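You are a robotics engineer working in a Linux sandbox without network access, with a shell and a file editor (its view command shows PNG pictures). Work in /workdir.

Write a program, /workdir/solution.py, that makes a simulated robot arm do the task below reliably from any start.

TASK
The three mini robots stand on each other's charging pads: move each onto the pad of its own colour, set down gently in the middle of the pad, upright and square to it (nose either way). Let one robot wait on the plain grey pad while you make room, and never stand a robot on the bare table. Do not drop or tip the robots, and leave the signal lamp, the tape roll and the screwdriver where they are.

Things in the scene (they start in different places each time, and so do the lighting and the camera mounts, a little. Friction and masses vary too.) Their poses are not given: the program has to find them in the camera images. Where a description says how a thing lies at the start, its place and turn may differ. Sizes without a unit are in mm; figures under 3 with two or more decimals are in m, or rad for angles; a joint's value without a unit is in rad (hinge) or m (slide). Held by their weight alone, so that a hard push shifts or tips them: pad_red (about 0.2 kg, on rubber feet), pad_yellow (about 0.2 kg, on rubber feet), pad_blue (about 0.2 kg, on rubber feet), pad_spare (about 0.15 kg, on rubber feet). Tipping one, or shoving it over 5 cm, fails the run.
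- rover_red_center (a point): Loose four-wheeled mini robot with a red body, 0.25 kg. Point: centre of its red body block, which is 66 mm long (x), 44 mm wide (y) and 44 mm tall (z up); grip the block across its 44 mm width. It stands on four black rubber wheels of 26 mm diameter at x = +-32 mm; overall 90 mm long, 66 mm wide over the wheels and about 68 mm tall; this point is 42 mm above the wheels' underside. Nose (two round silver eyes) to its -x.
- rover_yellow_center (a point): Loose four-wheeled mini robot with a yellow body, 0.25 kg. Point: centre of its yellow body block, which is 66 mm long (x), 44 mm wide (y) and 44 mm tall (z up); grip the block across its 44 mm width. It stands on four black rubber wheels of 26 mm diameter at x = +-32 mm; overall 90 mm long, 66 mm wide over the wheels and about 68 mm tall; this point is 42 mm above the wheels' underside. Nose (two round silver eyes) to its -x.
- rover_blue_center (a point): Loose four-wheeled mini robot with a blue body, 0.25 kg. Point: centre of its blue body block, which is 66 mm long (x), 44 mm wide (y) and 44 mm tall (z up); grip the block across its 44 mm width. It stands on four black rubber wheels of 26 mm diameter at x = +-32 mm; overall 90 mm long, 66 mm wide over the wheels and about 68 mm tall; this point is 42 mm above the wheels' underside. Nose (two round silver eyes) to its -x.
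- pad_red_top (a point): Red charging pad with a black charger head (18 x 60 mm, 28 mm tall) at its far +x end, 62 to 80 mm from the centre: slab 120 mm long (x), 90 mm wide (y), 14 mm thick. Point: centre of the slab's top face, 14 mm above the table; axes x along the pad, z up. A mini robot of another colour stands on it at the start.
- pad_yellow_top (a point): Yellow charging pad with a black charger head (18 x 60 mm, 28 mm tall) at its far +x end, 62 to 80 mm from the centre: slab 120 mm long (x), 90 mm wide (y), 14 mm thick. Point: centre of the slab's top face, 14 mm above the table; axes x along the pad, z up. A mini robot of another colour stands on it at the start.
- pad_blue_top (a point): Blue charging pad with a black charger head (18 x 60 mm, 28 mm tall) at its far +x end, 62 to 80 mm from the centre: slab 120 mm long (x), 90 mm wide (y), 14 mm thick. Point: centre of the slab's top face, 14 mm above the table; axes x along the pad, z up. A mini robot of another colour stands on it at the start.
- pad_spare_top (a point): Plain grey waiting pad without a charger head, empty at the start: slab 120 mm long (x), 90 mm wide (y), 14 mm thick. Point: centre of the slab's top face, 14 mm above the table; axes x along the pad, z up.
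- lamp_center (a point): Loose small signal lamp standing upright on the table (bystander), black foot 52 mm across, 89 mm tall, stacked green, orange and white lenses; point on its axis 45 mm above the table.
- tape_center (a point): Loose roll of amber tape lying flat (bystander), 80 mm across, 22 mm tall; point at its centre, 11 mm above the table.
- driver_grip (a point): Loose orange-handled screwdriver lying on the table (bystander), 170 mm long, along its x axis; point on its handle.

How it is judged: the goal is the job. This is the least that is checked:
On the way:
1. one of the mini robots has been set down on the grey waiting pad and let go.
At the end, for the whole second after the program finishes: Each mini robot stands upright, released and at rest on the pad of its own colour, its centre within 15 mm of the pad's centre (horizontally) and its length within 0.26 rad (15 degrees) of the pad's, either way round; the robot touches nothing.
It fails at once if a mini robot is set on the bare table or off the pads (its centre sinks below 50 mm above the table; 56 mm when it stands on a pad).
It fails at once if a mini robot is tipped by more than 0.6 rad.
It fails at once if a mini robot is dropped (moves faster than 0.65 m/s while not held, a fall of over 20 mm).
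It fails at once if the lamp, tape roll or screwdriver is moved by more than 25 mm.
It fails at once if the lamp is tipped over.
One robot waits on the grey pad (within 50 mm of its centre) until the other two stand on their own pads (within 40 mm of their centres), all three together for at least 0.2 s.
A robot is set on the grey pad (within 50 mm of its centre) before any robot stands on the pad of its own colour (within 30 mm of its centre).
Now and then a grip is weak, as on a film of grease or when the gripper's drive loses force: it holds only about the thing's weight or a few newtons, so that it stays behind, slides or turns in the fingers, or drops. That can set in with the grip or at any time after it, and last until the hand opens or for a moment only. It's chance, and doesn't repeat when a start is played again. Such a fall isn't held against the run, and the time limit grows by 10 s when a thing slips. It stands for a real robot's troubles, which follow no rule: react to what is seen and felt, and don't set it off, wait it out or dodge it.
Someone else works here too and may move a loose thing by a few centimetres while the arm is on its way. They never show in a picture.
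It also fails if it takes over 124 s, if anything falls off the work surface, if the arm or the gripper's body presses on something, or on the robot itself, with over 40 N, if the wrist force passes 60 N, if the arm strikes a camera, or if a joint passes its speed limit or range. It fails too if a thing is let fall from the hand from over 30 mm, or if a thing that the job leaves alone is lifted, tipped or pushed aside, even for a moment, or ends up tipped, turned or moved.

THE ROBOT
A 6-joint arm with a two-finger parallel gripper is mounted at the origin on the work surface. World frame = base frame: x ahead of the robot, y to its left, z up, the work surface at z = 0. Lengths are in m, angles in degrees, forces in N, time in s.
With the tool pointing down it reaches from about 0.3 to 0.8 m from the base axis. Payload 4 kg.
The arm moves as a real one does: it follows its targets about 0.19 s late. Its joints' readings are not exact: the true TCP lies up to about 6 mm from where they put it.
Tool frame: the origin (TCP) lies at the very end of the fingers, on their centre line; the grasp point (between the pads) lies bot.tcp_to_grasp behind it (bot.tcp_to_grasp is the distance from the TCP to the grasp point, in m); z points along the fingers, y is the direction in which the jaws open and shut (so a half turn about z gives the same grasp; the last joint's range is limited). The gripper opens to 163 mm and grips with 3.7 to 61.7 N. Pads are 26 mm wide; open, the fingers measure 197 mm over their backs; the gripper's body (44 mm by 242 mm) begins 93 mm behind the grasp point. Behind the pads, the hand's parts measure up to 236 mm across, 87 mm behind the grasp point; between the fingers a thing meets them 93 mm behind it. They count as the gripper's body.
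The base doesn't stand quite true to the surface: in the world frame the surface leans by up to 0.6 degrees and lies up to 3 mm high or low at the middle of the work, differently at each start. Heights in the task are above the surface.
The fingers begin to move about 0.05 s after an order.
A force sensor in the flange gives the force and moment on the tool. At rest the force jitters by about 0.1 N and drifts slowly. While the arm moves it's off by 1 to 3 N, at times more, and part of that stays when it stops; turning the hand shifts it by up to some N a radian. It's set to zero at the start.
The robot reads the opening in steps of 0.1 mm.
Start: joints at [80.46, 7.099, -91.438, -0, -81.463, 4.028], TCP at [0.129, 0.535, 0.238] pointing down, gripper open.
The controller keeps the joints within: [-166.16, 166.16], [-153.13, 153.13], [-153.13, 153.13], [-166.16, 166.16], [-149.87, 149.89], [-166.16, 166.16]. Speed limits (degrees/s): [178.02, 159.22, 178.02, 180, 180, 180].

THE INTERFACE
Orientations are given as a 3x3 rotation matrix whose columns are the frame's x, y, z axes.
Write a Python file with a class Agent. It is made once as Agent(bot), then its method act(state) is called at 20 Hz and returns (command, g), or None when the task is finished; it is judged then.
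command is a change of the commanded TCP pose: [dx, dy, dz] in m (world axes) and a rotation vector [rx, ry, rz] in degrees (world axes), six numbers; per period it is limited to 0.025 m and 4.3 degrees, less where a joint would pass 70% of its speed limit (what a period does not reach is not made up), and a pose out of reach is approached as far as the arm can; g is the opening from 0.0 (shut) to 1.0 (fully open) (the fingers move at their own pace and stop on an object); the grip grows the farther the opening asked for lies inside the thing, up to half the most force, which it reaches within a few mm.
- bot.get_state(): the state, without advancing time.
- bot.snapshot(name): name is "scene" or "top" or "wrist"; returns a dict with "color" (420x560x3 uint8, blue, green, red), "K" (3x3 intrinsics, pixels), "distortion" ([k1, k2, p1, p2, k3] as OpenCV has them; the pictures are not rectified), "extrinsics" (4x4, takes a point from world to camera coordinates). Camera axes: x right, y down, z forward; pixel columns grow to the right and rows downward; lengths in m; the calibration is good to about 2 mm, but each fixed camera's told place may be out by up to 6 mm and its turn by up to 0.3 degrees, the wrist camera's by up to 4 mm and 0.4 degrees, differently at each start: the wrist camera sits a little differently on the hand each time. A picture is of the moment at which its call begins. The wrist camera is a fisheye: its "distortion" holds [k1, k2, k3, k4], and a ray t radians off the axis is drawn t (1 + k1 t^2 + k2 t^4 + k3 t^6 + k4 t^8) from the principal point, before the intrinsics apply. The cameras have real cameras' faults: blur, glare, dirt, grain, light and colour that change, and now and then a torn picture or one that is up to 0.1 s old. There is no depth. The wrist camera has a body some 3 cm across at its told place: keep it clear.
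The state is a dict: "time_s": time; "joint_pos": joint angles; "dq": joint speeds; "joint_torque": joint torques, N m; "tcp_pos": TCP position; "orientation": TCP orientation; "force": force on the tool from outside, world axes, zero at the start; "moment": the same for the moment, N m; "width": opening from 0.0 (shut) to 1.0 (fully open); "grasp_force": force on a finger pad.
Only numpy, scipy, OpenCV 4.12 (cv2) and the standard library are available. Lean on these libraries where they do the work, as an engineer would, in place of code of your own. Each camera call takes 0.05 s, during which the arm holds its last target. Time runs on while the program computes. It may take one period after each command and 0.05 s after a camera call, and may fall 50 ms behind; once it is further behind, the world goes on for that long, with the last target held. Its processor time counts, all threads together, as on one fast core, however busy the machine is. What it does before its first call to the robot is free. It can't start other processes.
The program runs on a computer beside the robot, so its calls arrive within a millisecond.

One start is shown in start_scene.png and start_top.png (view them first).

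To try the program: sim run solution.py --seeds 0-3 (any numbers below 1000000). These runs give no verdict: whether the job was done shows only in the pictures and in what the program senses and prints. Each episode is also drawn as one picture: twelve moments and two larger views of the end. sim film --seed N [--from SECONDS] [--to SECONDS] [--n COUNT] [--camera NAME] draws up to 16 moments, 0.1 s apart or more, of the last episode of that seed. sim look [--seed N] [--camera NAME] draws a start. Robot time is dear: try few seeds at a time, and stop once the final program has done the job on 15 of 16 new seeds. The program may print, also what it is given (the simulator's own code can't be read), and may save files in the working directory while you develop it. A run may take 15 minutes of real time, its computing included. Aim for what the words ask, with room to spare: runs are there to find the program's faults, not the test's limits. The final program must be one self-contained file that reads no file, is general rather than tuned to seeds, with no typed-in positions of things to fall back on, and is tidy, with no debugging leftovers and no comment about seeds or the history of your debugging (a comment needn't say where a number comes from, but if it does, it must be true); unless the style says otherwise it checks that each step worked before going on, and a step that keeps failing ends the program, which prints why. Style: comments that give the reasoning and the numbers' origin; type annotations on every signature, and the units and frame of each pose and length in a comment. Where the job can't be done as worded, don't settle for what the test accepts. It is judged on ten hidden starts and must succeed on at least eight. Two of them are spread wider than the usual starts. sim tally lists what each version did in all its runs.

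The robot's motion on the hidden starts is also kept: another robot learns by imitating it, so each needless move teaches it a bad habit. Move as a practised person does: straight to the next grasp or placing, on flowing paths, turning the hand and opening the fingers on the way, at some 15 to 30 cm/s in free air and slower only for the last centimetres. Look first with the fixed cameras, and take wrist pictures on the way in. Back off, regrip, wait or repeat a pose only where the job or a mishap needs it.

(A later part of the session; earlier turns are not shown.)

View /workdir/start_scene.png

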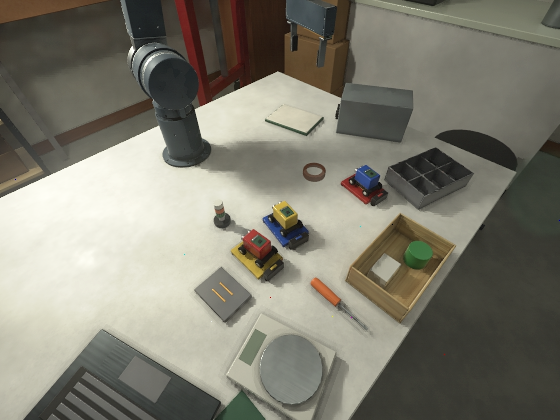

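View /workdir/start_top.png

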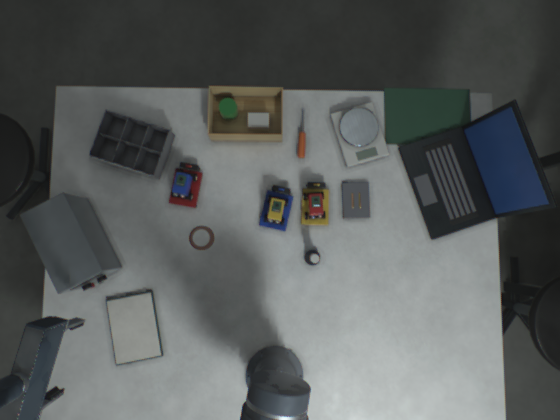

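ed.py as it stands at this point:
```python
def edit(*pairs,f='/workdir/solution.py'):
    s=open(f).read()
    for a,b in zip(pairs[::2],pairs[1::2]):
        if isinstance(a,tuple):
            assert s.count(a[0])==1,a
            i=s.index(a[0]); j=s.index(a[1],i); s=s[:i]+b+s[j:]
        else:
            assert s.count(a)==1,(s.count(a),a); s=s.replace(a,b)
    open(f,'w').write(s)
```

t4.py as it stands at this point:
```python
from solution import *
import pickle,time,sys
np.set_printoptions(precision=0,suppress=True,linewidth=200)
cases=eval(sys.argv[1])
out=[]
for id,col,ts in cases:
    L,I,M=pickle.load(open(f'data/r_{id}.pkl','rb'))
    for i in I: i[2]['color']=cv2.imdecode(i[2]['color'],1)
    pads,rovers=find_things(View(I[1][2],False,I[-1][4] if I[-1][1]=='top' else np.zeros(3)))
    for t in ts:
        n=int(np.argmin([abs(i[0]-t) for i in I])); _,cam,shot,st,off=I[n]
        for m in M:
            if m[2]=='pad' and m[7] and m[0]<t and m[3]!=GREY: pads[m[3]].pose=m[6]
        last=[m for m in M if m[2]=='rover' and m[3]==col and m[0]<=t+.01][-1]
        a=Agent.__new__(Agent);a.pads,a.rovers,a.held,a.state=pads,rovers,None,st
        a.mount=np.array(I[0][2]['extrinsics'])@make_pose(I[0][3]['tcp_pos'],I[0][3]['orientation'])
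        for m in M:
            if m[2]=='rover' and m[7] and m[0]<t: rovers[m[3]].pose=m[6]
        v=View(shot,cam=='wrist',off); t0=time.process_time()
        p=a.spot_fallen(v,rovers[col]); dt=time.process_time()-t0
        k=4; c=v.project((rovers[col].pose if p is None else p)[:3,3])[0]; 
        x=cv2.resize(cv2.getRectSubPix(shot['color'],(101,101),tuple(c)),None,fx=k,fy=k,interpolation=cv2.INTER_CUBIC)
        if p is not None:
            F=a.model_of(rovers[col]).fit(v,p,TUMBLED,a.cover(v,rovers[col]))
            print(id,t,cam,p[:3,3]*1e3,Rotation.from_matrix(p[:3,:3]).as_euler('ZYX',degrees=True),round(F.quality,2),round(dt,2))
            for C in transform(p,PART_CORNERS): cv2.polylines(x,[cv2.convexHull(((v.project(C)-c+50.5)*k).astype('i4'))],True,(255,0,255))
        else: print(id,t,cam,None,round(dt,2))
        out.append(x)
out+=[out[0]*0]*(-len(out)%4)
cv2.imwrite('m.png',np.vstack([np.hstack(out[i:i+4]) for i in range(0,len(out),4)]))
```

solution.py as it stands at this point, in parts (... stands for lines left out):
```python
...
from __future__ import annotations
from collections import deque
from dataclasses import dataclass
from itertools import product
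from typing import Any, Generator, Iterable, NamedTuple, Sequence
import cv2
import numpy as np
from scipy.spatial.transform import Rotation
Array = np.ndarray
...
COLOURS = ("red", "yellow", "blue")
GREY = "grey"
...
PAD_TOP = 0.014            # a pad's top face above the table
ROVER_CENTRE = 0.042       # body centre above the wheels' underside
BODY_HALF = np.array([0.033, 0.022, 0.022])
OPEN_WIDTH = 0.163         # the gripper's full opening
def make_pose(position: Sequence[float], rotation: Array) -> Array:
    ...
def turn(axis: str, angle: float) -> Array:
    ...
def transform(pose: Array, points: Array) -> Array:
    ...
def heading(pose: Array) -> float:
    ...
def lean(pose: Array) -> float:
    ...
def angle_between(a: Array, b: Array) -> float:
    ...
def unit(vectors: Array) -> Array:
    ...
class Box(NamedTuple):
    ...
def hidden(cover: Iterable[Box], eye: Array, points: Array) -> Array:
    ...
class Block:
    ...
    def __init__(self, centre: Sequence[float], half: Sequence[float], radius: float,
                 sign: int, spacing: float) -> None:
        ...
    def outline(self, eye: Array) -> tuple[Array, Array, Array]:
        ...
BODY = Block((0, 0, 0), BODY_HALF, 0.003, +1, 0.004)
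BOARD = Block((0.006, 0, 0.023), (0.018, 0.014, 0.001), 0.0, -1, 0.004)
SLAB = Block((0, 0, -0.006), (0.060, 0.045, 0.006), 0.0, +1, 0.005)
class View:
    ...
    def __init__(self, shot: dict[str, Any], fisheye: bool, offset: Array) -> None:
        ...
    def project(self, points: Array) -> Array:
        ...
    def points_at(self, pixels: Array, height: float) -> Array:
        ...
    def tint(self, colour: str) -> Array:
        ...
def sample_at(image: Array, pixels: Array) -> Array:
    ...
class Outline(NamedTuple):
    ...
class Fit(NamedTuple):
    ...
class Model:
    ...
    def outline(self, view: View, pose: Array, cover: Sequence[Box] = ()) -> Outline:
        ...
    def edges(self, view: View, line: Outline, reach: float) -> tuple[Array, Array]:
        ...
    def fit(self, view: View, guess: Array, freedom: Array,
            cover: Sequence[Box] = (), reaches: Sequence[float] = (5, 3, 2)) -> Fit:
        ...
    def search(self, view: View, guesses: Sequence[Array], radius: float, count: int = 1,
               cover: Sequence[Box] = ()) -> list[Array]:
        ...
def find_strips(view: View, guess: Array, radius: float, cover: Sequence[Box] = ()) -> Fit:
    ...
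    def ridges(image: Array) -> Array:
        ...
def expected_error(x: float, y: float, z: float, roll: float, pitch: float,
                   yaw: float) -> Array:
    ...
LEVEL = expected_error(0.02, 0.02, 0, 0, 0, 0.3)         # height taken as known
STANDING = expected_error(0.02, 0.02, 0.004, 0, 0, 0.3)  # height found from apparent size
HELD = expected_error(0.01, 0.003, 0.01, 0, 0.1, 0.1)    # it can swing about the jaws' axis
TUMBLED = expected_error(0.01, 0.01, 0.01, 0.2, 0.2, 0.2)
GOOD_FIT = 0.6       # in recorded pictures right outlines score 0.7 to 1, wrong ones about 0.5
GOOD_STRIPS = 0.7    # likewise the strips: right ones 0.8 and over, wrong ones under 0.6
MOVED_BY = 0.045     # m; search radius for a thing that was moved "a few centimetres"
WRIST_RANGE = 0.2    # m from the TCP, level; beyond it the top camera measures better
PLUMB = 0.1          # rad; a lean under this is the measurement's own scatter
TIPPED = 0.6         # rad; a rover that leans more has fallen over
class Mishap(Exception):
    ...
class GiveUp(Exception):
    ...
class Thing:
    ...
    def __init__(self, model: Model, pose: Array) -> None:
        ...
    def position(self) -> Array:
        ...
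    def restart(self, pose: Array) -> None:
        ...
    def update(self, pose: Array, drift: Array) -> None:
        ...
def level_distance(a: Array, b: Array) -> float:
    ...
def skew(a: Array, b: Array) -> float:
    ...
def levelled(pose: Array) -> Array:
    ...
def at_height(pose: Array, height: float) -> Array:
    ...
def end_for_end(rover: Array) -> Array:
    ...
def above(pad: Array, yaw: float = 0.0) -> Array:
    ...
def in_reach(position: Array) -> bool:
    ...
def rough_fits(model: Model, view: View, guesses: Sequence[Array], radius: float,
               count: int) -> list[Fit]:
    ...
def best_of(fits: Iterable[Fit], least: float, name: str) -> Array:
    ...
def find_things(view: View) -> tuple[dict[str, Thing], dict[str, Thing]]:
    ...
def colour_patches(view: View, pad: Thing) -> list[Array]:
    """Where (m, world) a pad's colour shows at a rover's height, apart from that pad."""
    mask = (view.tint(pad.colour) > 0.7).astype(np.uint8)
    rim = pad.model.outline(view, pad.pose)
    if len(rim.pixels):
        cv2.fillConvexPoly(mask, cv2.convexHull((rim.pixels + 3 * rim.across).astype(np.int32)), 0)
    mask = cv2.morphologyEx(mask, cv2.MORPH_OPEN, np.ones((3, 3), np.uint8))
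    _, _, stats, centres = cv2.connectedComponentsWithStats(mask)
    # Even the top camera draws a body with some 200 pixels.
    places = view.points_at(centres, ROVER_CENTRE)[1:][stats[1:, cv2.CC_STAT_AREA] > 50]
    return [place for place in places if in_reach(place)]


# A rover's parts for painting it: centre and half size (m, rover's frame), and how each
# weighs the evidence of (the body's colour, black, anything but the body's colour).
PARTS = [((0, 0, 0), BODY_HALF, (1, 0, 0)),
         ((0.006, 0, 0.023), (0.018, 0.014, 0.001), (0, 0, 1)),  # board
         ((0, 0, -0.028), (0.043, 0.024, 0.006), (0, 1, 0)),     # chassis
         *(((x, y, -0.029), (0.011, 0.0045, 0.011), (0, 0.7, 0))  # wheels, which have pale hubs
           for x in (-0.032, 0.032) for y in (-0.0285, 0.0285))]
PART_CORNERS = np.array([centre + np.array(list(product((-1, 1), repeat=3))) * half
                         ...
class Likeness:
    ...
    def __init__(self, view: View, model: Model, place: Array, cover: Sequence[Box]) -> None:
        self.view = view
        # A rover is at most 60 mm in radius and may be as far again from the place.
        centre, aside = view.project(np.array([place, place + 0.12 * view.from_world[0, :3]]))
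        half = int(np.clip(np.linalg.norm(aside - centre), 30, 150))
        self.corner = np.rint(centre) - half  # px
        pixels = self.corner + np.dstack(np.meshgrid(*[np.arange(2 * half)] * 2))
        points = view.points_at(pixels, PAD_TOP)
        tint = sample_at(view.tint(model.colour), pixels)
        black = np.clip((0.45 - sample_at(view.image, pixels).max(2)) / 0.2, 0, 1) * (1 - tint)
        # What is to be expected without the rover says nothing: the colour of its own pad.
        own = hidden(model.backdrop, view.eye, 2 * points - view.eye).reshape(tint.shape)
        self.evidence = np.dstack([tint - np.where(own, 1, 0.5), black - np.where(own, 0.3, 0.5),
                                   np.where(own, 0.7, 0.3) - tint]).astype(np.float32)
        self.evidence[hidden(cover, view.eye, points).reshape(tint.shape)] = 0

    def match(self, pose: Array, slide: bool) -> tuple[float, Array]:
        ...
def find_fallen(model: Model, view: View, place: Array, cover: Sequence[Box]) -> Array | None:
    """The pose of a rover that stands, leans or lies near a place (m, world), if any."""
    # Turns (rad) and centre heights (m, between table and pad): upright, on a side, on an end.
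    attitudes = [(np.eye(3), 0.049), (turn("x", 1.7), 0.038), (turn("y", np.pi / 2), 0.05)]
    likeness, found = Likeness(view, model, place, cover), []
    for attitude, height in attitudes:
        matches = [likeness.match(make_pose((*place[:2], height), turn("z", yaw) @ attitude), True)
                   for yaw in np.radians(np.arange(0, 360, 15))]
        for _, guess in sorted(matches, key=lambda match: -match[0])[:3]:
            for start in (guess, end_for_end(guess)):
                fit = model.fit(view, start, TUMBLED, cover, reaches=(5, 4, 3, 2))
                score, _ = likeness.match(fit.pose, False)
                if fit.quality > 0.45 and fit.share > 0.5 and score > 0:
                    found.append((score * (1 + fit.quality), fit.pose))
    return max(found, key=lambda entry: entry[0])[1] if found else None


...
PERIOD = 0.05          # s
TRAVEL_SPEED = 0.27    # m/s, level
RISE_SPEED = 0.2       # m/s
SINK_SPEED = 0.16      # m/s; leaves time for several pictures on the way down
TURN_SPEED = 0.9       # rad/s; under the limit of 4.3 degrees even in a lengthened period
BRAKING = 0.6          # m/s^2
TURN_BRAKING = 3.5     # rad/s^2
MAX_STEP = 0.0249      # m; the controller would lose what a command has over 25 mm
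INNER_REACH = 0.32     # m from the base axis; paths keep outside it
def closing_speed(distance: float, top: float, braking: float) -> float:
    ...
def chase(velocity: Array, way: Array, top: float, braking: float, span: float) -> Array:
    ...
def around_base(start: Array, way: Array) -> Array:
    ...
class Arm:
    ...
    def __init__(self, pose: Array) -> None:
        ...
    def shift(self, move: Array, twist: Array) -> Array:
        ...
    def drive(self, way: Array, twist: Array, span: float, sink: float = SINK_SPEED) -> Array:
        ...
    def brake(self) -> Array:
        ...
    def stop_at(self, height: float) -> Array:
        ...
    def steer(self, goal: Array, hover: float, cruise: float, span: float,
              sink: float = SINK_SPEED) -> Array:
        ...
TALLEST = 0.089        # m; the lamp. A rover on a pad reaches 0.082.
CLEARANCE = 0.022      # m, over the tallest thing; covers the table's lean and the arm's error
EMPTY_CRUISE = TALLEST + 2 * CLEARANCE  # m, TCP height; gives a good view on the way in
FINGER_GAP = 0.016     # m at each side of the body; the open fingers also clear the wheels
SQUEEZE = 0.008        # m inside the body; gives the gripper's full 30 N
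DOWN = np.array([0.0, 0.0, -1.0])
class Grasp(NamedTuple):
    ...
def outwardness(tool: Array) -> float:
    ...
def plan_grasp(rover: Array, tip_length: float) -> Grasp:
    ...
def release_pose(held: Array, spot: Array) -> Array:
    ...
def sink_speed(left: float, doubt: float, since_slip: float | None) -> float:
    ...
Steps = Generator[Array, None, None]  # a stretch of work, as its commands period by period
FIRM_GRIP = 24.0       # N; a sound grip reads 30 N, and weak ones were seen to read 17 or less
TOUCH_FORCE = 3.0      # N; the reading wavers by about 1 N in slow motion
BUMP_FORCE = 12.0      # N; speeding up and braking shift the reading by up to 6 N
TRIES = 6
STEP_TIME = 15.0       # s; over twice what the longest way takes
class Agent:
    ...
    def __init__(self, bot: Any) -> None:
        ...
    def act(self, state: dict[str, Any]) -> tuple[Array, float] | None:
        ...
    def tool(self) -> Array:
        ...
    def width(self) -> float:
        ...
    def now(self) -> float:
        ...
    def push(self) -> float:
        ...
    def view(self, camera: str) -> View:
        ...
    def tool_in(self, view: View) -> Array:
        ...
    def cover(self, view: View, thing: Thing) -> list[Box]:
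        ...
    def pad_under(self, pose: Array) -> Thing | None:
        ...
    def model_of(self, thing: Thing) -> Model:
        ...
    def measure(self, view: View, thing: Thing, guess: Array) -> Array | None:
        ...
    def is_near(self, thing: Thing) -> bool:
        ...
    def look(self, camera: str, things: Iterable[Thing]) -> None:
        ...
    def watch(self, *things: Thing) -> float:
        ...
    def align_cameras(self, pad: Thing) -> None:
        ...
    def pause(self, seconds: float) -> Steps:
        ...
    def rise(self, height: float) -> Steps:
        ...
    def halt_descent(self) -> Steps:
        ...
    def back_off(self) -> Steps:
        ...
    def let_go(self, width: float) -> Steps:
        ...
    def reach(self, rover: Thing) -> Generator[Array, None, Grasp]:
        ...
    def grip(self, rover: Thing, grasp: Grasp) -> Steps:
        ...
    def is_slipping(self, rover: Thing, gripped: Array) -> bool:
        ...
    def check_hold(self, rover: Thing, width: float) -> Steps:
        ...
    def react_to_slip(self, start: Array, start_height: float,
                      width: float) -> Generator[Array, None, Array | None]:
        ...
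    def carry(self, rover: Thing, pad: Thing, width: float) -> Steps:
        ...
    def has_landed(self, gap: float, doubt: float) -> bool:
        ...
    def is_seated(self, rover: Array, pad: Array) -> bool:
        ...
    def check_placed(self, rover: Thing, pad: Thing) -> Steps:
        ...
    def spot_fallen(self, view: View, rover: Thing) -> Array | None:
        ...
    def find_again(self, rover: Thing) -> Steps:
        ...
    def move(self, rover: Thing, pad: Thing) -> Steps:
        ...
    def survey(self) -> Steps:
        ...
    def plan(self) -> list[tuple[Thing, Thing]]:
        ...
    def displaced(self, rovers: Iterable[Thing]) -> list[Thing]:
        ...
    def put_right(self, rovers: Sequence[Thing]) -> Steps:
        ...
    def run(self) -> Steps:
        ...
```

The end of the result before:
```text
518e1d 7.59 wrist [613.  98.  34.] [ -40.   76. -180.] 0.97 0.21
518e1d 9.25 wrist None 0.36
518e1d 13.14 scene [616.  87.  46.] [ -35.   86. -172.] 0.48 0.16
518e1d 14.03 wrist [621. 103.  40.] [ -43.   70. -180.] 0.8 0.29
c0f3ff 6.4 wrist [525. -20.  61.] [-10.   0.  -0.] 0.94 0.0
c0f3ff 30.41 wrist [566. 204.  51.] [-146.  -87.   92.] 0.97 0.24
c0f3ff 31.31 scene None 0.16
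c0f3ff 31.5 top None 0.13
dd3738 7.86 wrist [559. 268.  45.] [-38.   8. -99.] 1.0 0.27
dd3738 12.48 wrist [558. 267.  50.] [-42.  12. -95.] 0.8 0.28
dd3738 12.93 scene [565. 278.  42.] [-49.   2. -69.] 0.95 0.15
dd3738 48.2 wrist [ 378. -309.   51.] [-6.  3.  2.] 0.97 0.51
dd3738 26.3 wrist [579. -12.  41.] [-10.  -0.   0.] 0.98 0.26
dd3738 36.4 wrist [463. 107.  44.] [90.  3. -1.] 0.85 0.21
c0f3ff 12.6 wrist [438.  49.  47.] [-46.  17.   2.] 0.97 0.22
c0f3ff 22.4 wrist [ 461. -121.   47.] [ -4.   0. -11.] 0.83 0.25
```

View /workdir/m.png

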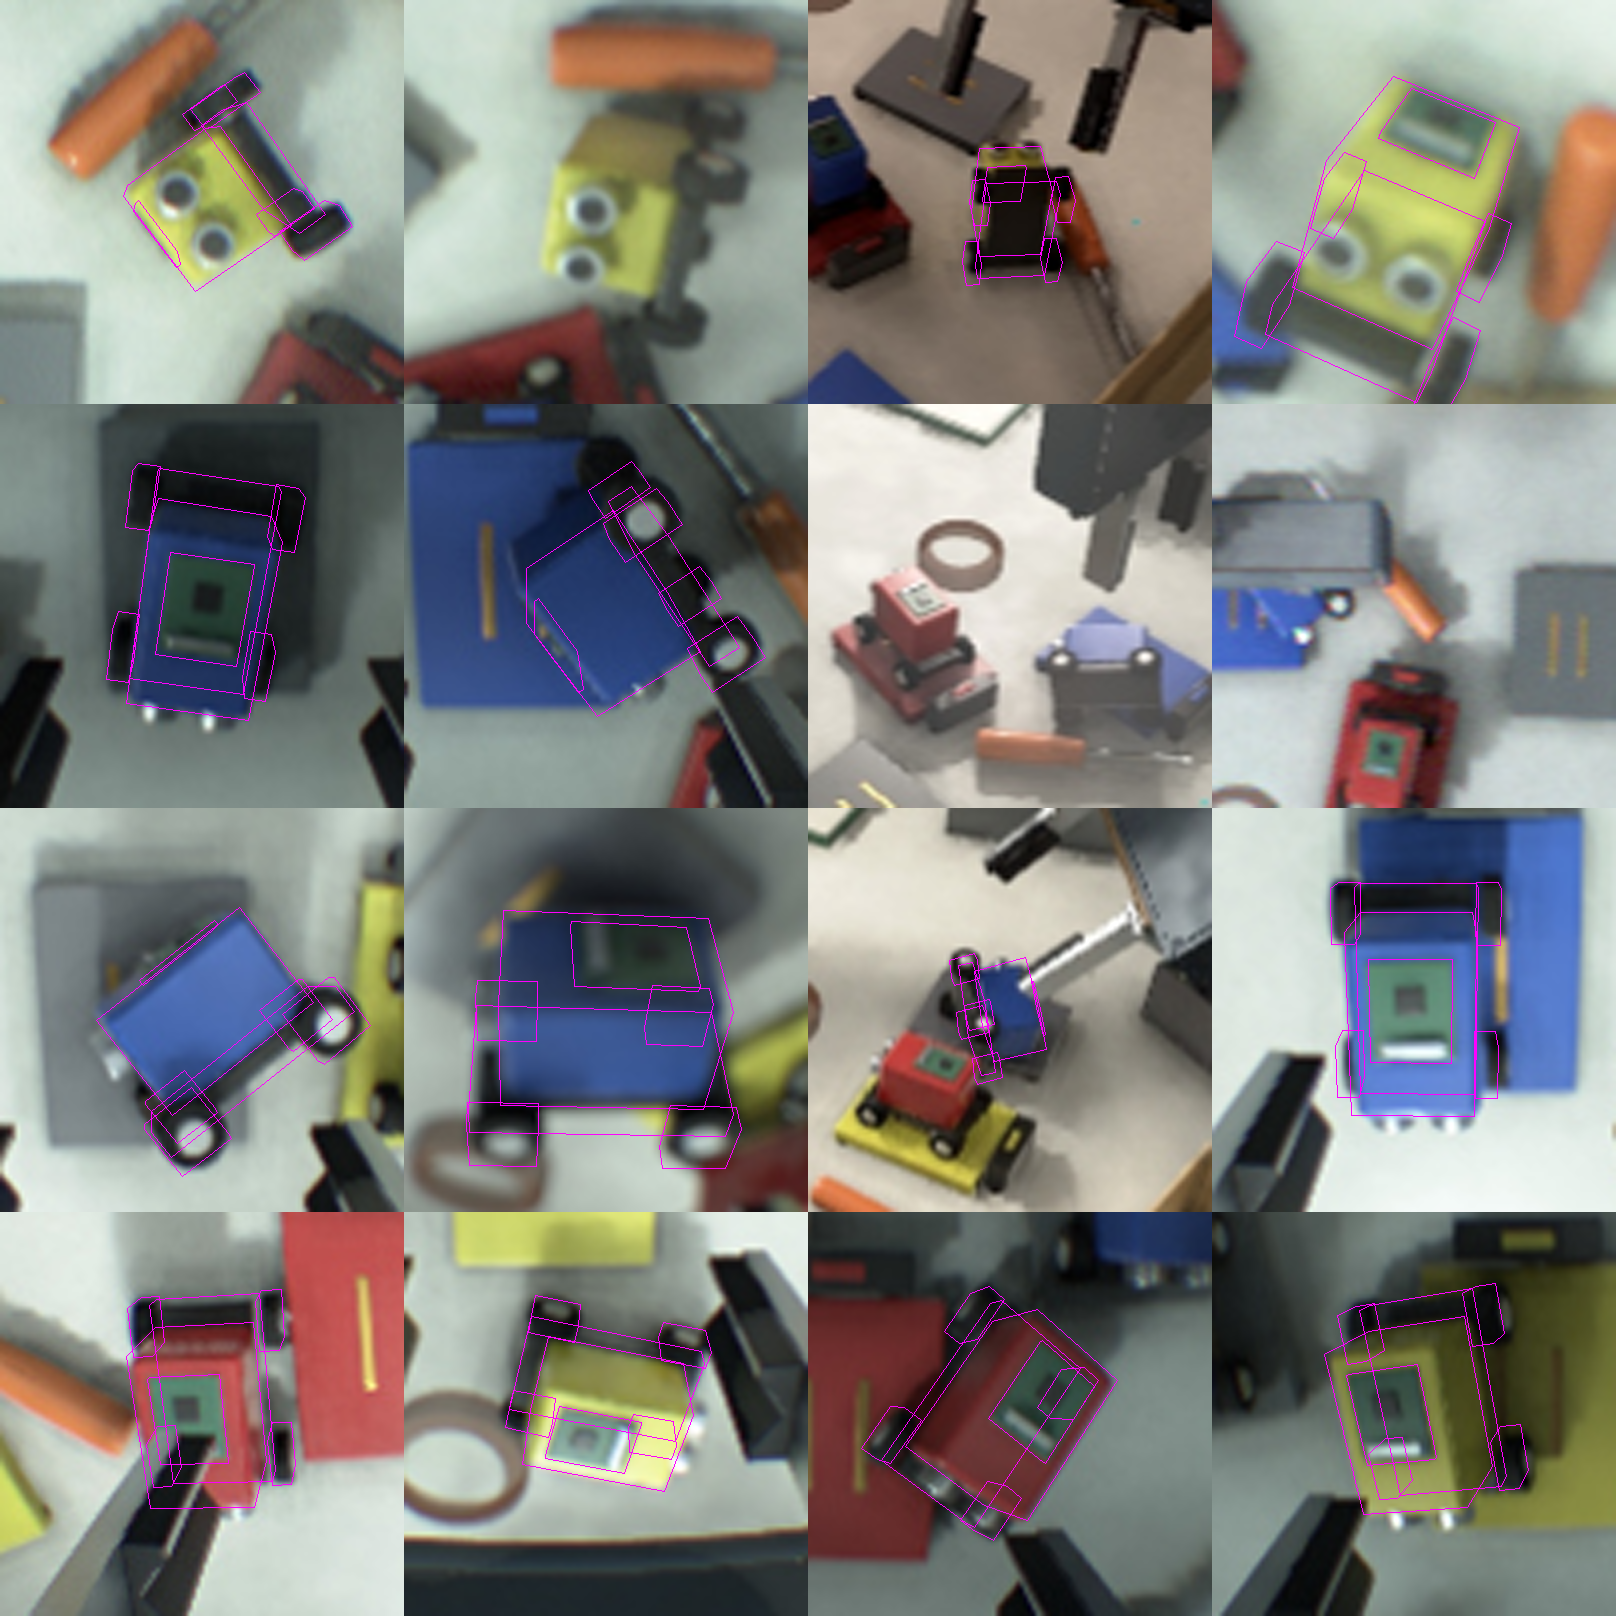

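```bash
cd /workdir; python3 - <<'E'
from ed import edit
edit('''(0.011, 0.0045, 0.011), (0, 0.7, 0))  # wheels, which have pale hubs
           for x in (-0.032, 0.032) for y in (-0.0285, 0.0285))]''','''(0.011, 0.0045, 0.011), (0, 1, 0))  # wheels
           for x in (-0.032, 0.032) for y in (-0.0285, 0.0285)),
         *(((x, y, -0.029), (0.005, 0.0005, 0.005), (0, -2, 1))  # their pale hubs
           for x in (-0.032, 0.032) for y in (-0.0335, 0.0335))]''')
E
sed 's/                if fit.quality > 0.45 and/                if __import__("os").environ.get("V"): print(Rotation.from_matrix(fit.pose[:3,:3]).as_euler("ZYX",degrees=True),fit.pose[:3,3]*1e3,round(score),round(fit.quality,2),round(fit.share,2))\n&/' solution.py > solv.py; sed 's/from solution/from solv/' t4.py > t5.py
V=1 python3 t5.py "[('c0f3ff','blue',(30.41,)),('518e1d','yellow',(9.25,))]" | head -45; OMP_NUM_THREADS=1 python3 t4.py "$(cat cases.txt)"
```

```text
[-139.   -4.   -2.] [532. 176.  47.] 53 0.41 0.74
[40.  1.  4.] [526. 171.  52.] -30 0.33 0.7
[-148.   -1.   -2.] [531. 182.  48.] 36 0.36 0.8
[33. -4.  2.] [526. 177.  52.] -11 0.29 0.76
[-151.   -1.   -3.] [531. 183.  47.] 23 0.34 0.82
[28. -5.  3.] [525. 180.  51.] -31 0.28 0.79
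[-143.   -3.   90.] [564. 205.  38.] 136 0.96 1.0
[ 37.   3. -90.] [564. 205.  38.] 136 0.96 1.0
[-142.   -3.   90.] [563. 204.  36.] 111 0.96 1.0
[ 38.   3. -90.] [563. 204.  36.] 110 0.96 1.0
[-117.  -11.   97.] [568. 199.  37.] 134 0.42 1.0
[ 63.  11. -97.] [568. 199.  37.] 134 0.42 1.0
[ 53.  86. -73.] [565. 204.  49.] 107 0.95 1.0
[-127.  -86.   73.] [565. 204.  49.] 117 0.95 1.0
[143.  88.   6.] [572. 213.  50.] 3 0.78 1.0
[-37. -88.  -6.] [572. 213.  50.] 12 0.78 1.0
[126.  82.   1.] [561. 206.  49.] 128 1.0 1.0
[-54. -82.  -1.] [561. 206.  49.] 132 1.0 1.0
c0f3ff 30.41 wrist [564. 205.  38.] [ 37.   3. -90.] 0.96 0.25
[-132.   11.    9.] [593.  79.  45.] -208 0.31 1.0
[49. -8. -8.] [594.  79.  44.] -293 0.34 1.0
[-110.   11.   -3.] [630.  77.  50.] -321 0.19 1.0
[ 63. -12.  10.] [628.  77.  44.] -346 0.2 1.0
[-36. -10.   4.] [640.  85.  61.] -309 0.23 1.0
[143.  -5.  -8.] [645.  82.  58.] -488 0.15 1.0
[-122.   30.  109.] [611.  89.  29.] -84 0.6 1.0
[  58.  -30. -109.] [611.  89.  29.] -127 0.6 1.0
[-135.  -18.   94.] [611.  93.  26.] -37 0.74 1.0
[ 45.  18. -94.] [611.  93.  26.] -23 0.74 1.0
[-131.  -15.  106.] [614.  93.  28.] -105 0.75 1.0
[  49.   15. -106.] [614.  93.  28.] -105 0.75 1.0
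[  -7.   79. -146.] [611.  93.  26.] -30 0.67 1.0
[173. -79. 146.] [611.  93.  26.] -47 0.67 1.0
[   9.   80. -128.] [610.  94.  30.] -72 0.72 1.0
[174. -81. 143.] [612.  97.  33.] -34 0.72 1.0
[ -33.   75. -171.] [616.  95.  34.] 30 0.82 1.0
[147. -75. 171.] [616.  95.  34.] -25 0.82 1.0
518e1d 9.25 wrist [616.  95.  34.] [ -33.   75. -171.] 0.79 0.25
518e1d 7.59 wrist [613.  98.  34.] [ -40.   76. -180.] 0.97 0.22
518e1d 9.25 wrist [616.  95.  34.] [ -33.   75. -171.] 0.79 0.26
518e1d 13.14 scene [616.  86.  48.] [ -34.   85. -173.] 0.49 0.16
518e1d 14.03 wrist None 0.65
c0f3ff 6.4 wrist [525. -20.  61.] [-10.   0.  -0.] 0.94 0.0
c0f3ff 30.41 wrist [564. 205.  38.] [ 37.   3. -90.] 0.96 0.22
c0f3ff 31.31 scene None 0.15
c0f3ff 31.5 top None 0.11
dd3738 7.86 wrist [556. 268.  42.] [ -40.   15. -101.] 1.0 0.26
dd3738 12.48 wrist [558. 267.  50.] [-42.  12. -95.] 0.8 0.26
dd3738 12.93 scene [572. 264.  55.] [-120.  -74.  -14.] 0.96 0.14
dd3738 48.2 wrist [ 377. -308.   50.] [-7.  4.  3.] 0.95 0.5
dd3738 26.3 wrist [579. -12.  41.] [-10.  -0.   0.] 0.98 0.25
dd3738 36.4 wrist [463. 107.  44.] [90.  3. -1.] 0.85 0.22
c0f3ff 12.6 wrist [438.  49.  47.] [-46.  17.   2.] 0.97 0.21
c0f3ff 22.4 wrist [ 461. -121.   48.] [ -5.   0. -12.] 0.82 0.26
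```

```bash
cd /workdir; python3 - <<'E'
from ed import edit
edit('''        black = np.clip((0.45 - sample_at(view.image, pixels).max(2)) / 0.2, 0, 1) * (1 - tint)
''','''        covered = hidden(cover, view.eye, points).reshape(tint.shape)
        # Glare lifts the black level, so it is taken from the darkest spots near the place.
        light = sample_at(view.image, pixels).max(2)
        floor = np.percentile(light[half // 2:-half // 2, half // 2:-half // 2], 3)
        black = np.clip(1.3 - (light - floor) / 0.2, 0, 1) * (1 - tint)
''',"self.evidence[hidden(cover, view.eye, points).reshape(tint.shape)] = 0","self.evidence[covered] = 0")
E
OMP_NUM_THREADS=1 python3 t4.py "$(cat cases.txt)"; mkdir -p old; cp data/r_{518e1d,c0f3ff,dd3738}.pkl old/; cat solution.py dbg.txt > dev.py; sim run dev.py --seeds 20-27 | grep -v "drawn\|printed"
```

```text
518e1d 7.59 wrist [613.  98.  34.] [ -40.   76. -180.] 0.97 0.23
518e1d 9.25 wrist [616.  95.  35.] [ -35.   75. -172.] 0.81 0.27
518e1d 13.14 scene [615.  88.  46.] [ -37.   85. -176.] 0.47 0.17
518e1d 14.03 wrist [621. 103.  40.] [ -43.   70. -180.] 0.8 0.28
c0f3ff 6.4 wrist [525. -20.  61.] [-10.   0.  -0.] 0.94 0.0
c0f3ff 30.41 wrist [561. 206.  49.] [-54. -82.  -1.] 1.0 0.23
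c0f3ff 31.31 scene None 0.15
c0f3ff 31.5 top None 0.13
dd3738 7.86 wrist [556. 268.  42.] [ -40.   15. -101.] 1.0 0.27
dd3738 12.48 wrist [558. 267.  50.] [-42.  12. -95.] 0.8 0.28
dd3738 12.93 scene [563. 276.  40.] [129.  -4.  81.] 0.89 0.14
dd3738 48.2 wrist [ 377. -308.   50.] [-7.  4.  3.] 0.95 0.5
dd3738 26.3 wrist [579. -12.  41.] [-10.  -0.   0.] 0.98 0.26
dd3738 36.4 wrist [463. 107.  44.] [90.  3. -1.] 0.85 0.23
c0f3ff 12.6 wrist [438.  49.  47.] [-46.  17.   2.] 0.97 0.23
c0f3ff 22.4 wrist [ 461. -121.   47.] [ -4.   0. -11.] 0.83 0.26
seed 20: ran (27.47 s, 0.53 s of it while the program computed)
  peaks (forces smoothed over 0.04 s; joint_speed as a share of its limit): {'wrist_N': 11.56, 'joint_speed': 0.45}; upsets: ['pad_spare was moved 26 mm at 5.4 s']
    7.4 blue on grey: [ 0.6 -0.2] skew 0.1 gap 5.8/9 v 18 push 5 max 21 seen 0.01 side True
    13.5 red on red: [-0.9 -0. ] skew 0.6 gap -0.5/3 v 8 push 3 max 8
    19.2 yellow on yellow: [-0.3  0.5] skew 0.1 gap 0.7/3 v 10 push 7 max 10
    25.0 blue on blue: [-0.1  0.9] skew 0.4 gap -0.6/3 v 8 push 4 max 8
    Done: each rover stands on its own pad.
    id 0cdda3 t 25.8833
seed 21: ran (31.92 s, 0.68 s of it while the program computed)
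  peaks (forces smoothed over 0.04 s; joint_speed as a share of its limit): {'wrist_N': 8.28, 'joint_speed': 0.42}
    8.2 red on grey: [ 0.5 -0.2] skew 0.1 gap 3.9/10 v 14 push 5 max 14 seen 0.03 side True
    10.5 s, yellow rover: the hold is weak.
    10.7 s, yellow rover: the hold weakened before the lift.
    15.1 yellow on yellow: [-0.5  0.2] skew 0.1 gap 0.7/3 v 10 push 10 max 13
    18.3 s, blue rover: the hold is weak.
    18.8 found [580. -49.  60.] [-18.   0.  -0.] wrist
    18.8 s, blue rover: it slipped out of the fingers.
    22.9 blue on blue: [1.3 0.2] skew 0.1 gap -0.7/3 v 7 push 8 max 12
    25.3 s, red rover: the hold is weak.
    25.4 s, red rover: the hold weakened before the lift.
    29.4 red on red: [-0.2  0.1] skew 0.1 gap -0.0/3 v 9 push 7 max 10
    Done: each rover stands on its own pad.
    id 9d350f t 30.3417
seed 22: ran (28.72 s, 0.62 s of it while the program computed)
  peaks (forces smoothed over 0.04 s; joint_speed as a share of its limit): {'wrist_N': 8.9, 'joint_speed': 0.41}
    6.9 yellow on grey: [0.6 0.1] skew 0.3 gap 0.1/5 v 12 push 7 max 15 seen 0.01 side True
    10.0 s, blue rover: the hold is weak.
    10.2 s, blue rover: the hold weakened before the lift.
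    13.7 blue on blue: [0.2 0.2] skew 0.2 gap -0.4/3 v 8 push 7 max 15
    19.4 red on red: [-0.4  0.1] skew 0.1 gap -0.3/3 v 8 push 10 max 13
    26.3 yellow on yellow: [0.1 0. ] skew 0.3 gap 0.1/3 v 8 push 9 max 12
    Done: each rover stands on its own pad.
    id cec5f8 t 27.1667
seed 23: ran (28.94 s, 1.44 s of it while the program computed)
  peaks (forces smoothed over 0.04 s; joint_speed as a share of its limit): {'wrist_N': 7.84, 'joint_speed': 0.23}; upsets: ['pad_spare was moved 27 mm at 4.9 s']
    7.0 red on grey: [0.8 0.1] skew 0.3 gap 3.2/7 v 18 push 6 max 6 seen 0.04 side True
    13.4 yellow on yellow: [-1.2  0.1] skew 0.2 gap 0.0/3 v 8 push 7 max 11
    21.3 found [ 564. -323.   62.] [-4. -0. -0.] wrist
    21.3 blue on blue: [-0.6 -0.3] skew 0.6 gap 0.0/3 v 8 push 6 max 3
    26.5 red on red: [-0.6 -0. ] skew 0.1 gap -0.7/3 v 7 push 8 max 14
    Done: each rover stands on its own pad.
    id c0629c t 27.3667
seed 24: ran (29.69 s, 0.59 s of it while the program computed)
  peaks (forces smoothed over 0.04 s; joint_speed as a share of its limit): {'wrist_N': 20.86, 'joint_speed': 0.34}; upsets: ['pad_spare was moved 35 mm at 2.4 s']
    7.5 yellow on grey: [1.  0.3] skew 0.1 gap 2.6/5 v 20 push 22 max 28 seen 0.02 side True
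    13.1 blue on blue: [-0.4 -0.2] skew 0.5 gap -1.0/3 v 7 push 9 max 12
    20.9 red on red: [-1.4  0.2] skew 0.4 gap -0.0/3 v 8 push 7 max 9
    27.2 yellow on yellow: [-1.  -0.1] skew 0.3 gap -0.6/3 v 7 push 8 max 13
    Done: each rover stands on its own pad.
    id 5249de t 28.1417
seed 25: ran (28.93 s, 0.73 s of it while the program computed)
  peaks (forces smoothed over 0.04 s; joint_speed as a share of its limit): {'wrist_N': 16.16, 'joint_speed': 0.25}
    8.2 yellow on grey: [0.8 0.6] skew 0.3 gap 3.5/8 v 14 push 14 max 26 seen 0.02 side True
    13.9 blue on blue: [1.1 0.2] skew 0.3 gap -0.4/3 v 6 push 4 max 11
    19.3 red on red: [-0.1  0.6] skew 0.2 gap 0.4/3 v 9 push 6 max 14
    26.5 yellow on yellow: [0.1 0.2] skew 0.2 gap 0.1/3 v 7 push 4 max 9
    Done: each rover stands on its own pad.
    id 878e60 t 27.375
seed 26: ran (28.82 s, 0.62 s of it while the program computed)
  peaks (forces smoothed over 0.04 s; joint_speed as a share of its limit): {'wrist_N': 10.09, 'joint_speed': 0.28}
    6.7 blue on grey: [1.1 0.3] skew 0.3 gap 0.3/5 v 11 push 11 max 13 seen 0.00 side True
    13.5 red on red: [ 1.2 -0.4] skew 0.8 gap -0.7/3 v 7 push 11 max 16
    16.3 s, yellow rover: the hold is weak.
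    16.5 s, yellow rover: the hold weakened before the lift.
    19.6 yellow on yellow: [1.4 0.2] skew 0.1 gap 1.2/3 v 11 push 9 max 16
    26.3 blue on blue: [1.7 0.2] skew 0.5 gap -1.1/3 v 8 push 9 max 13
    Done: each rover stands on its own pad.
    id 491138 t 27.2417
seed 27: ran (31.76 s, 0.76 s of it while the program computed)
  peaks (forces smoothed over 0.04 s; joint_speed as a share of its limit): {'wrist_N': 8.83, 'joint_speed': 0.23}; upsets: ['pad_spare was moved 32 mm at 6.4 s']
    4.2 s, yellow rover: the hold is weak.
    4.3 s, yellow rover: the hold weakened before the lift.
    9.0 yellow on grey: [0.4 0.1] skew 0.2 gap -3.4/8 v 13 push 5 max 15 seen 0.05 side True
    14.4 blue on blue: [0.4 0.4] skew 0.6 gap 1.8/3 v 12 push 8 max 13
    23.0 red on red: [-0.2 -0. ] skew 0.0 gap -0.8/3 v 7 push 8 max 13
    29.3 yellow on yellow: [ 0.1 -0.1] skew 0.1 gap -0.2/3 v 7 push 3 max 12
    Done: each rover stands on its own pad.
    id c77b57 t 30.2167
8 run
```

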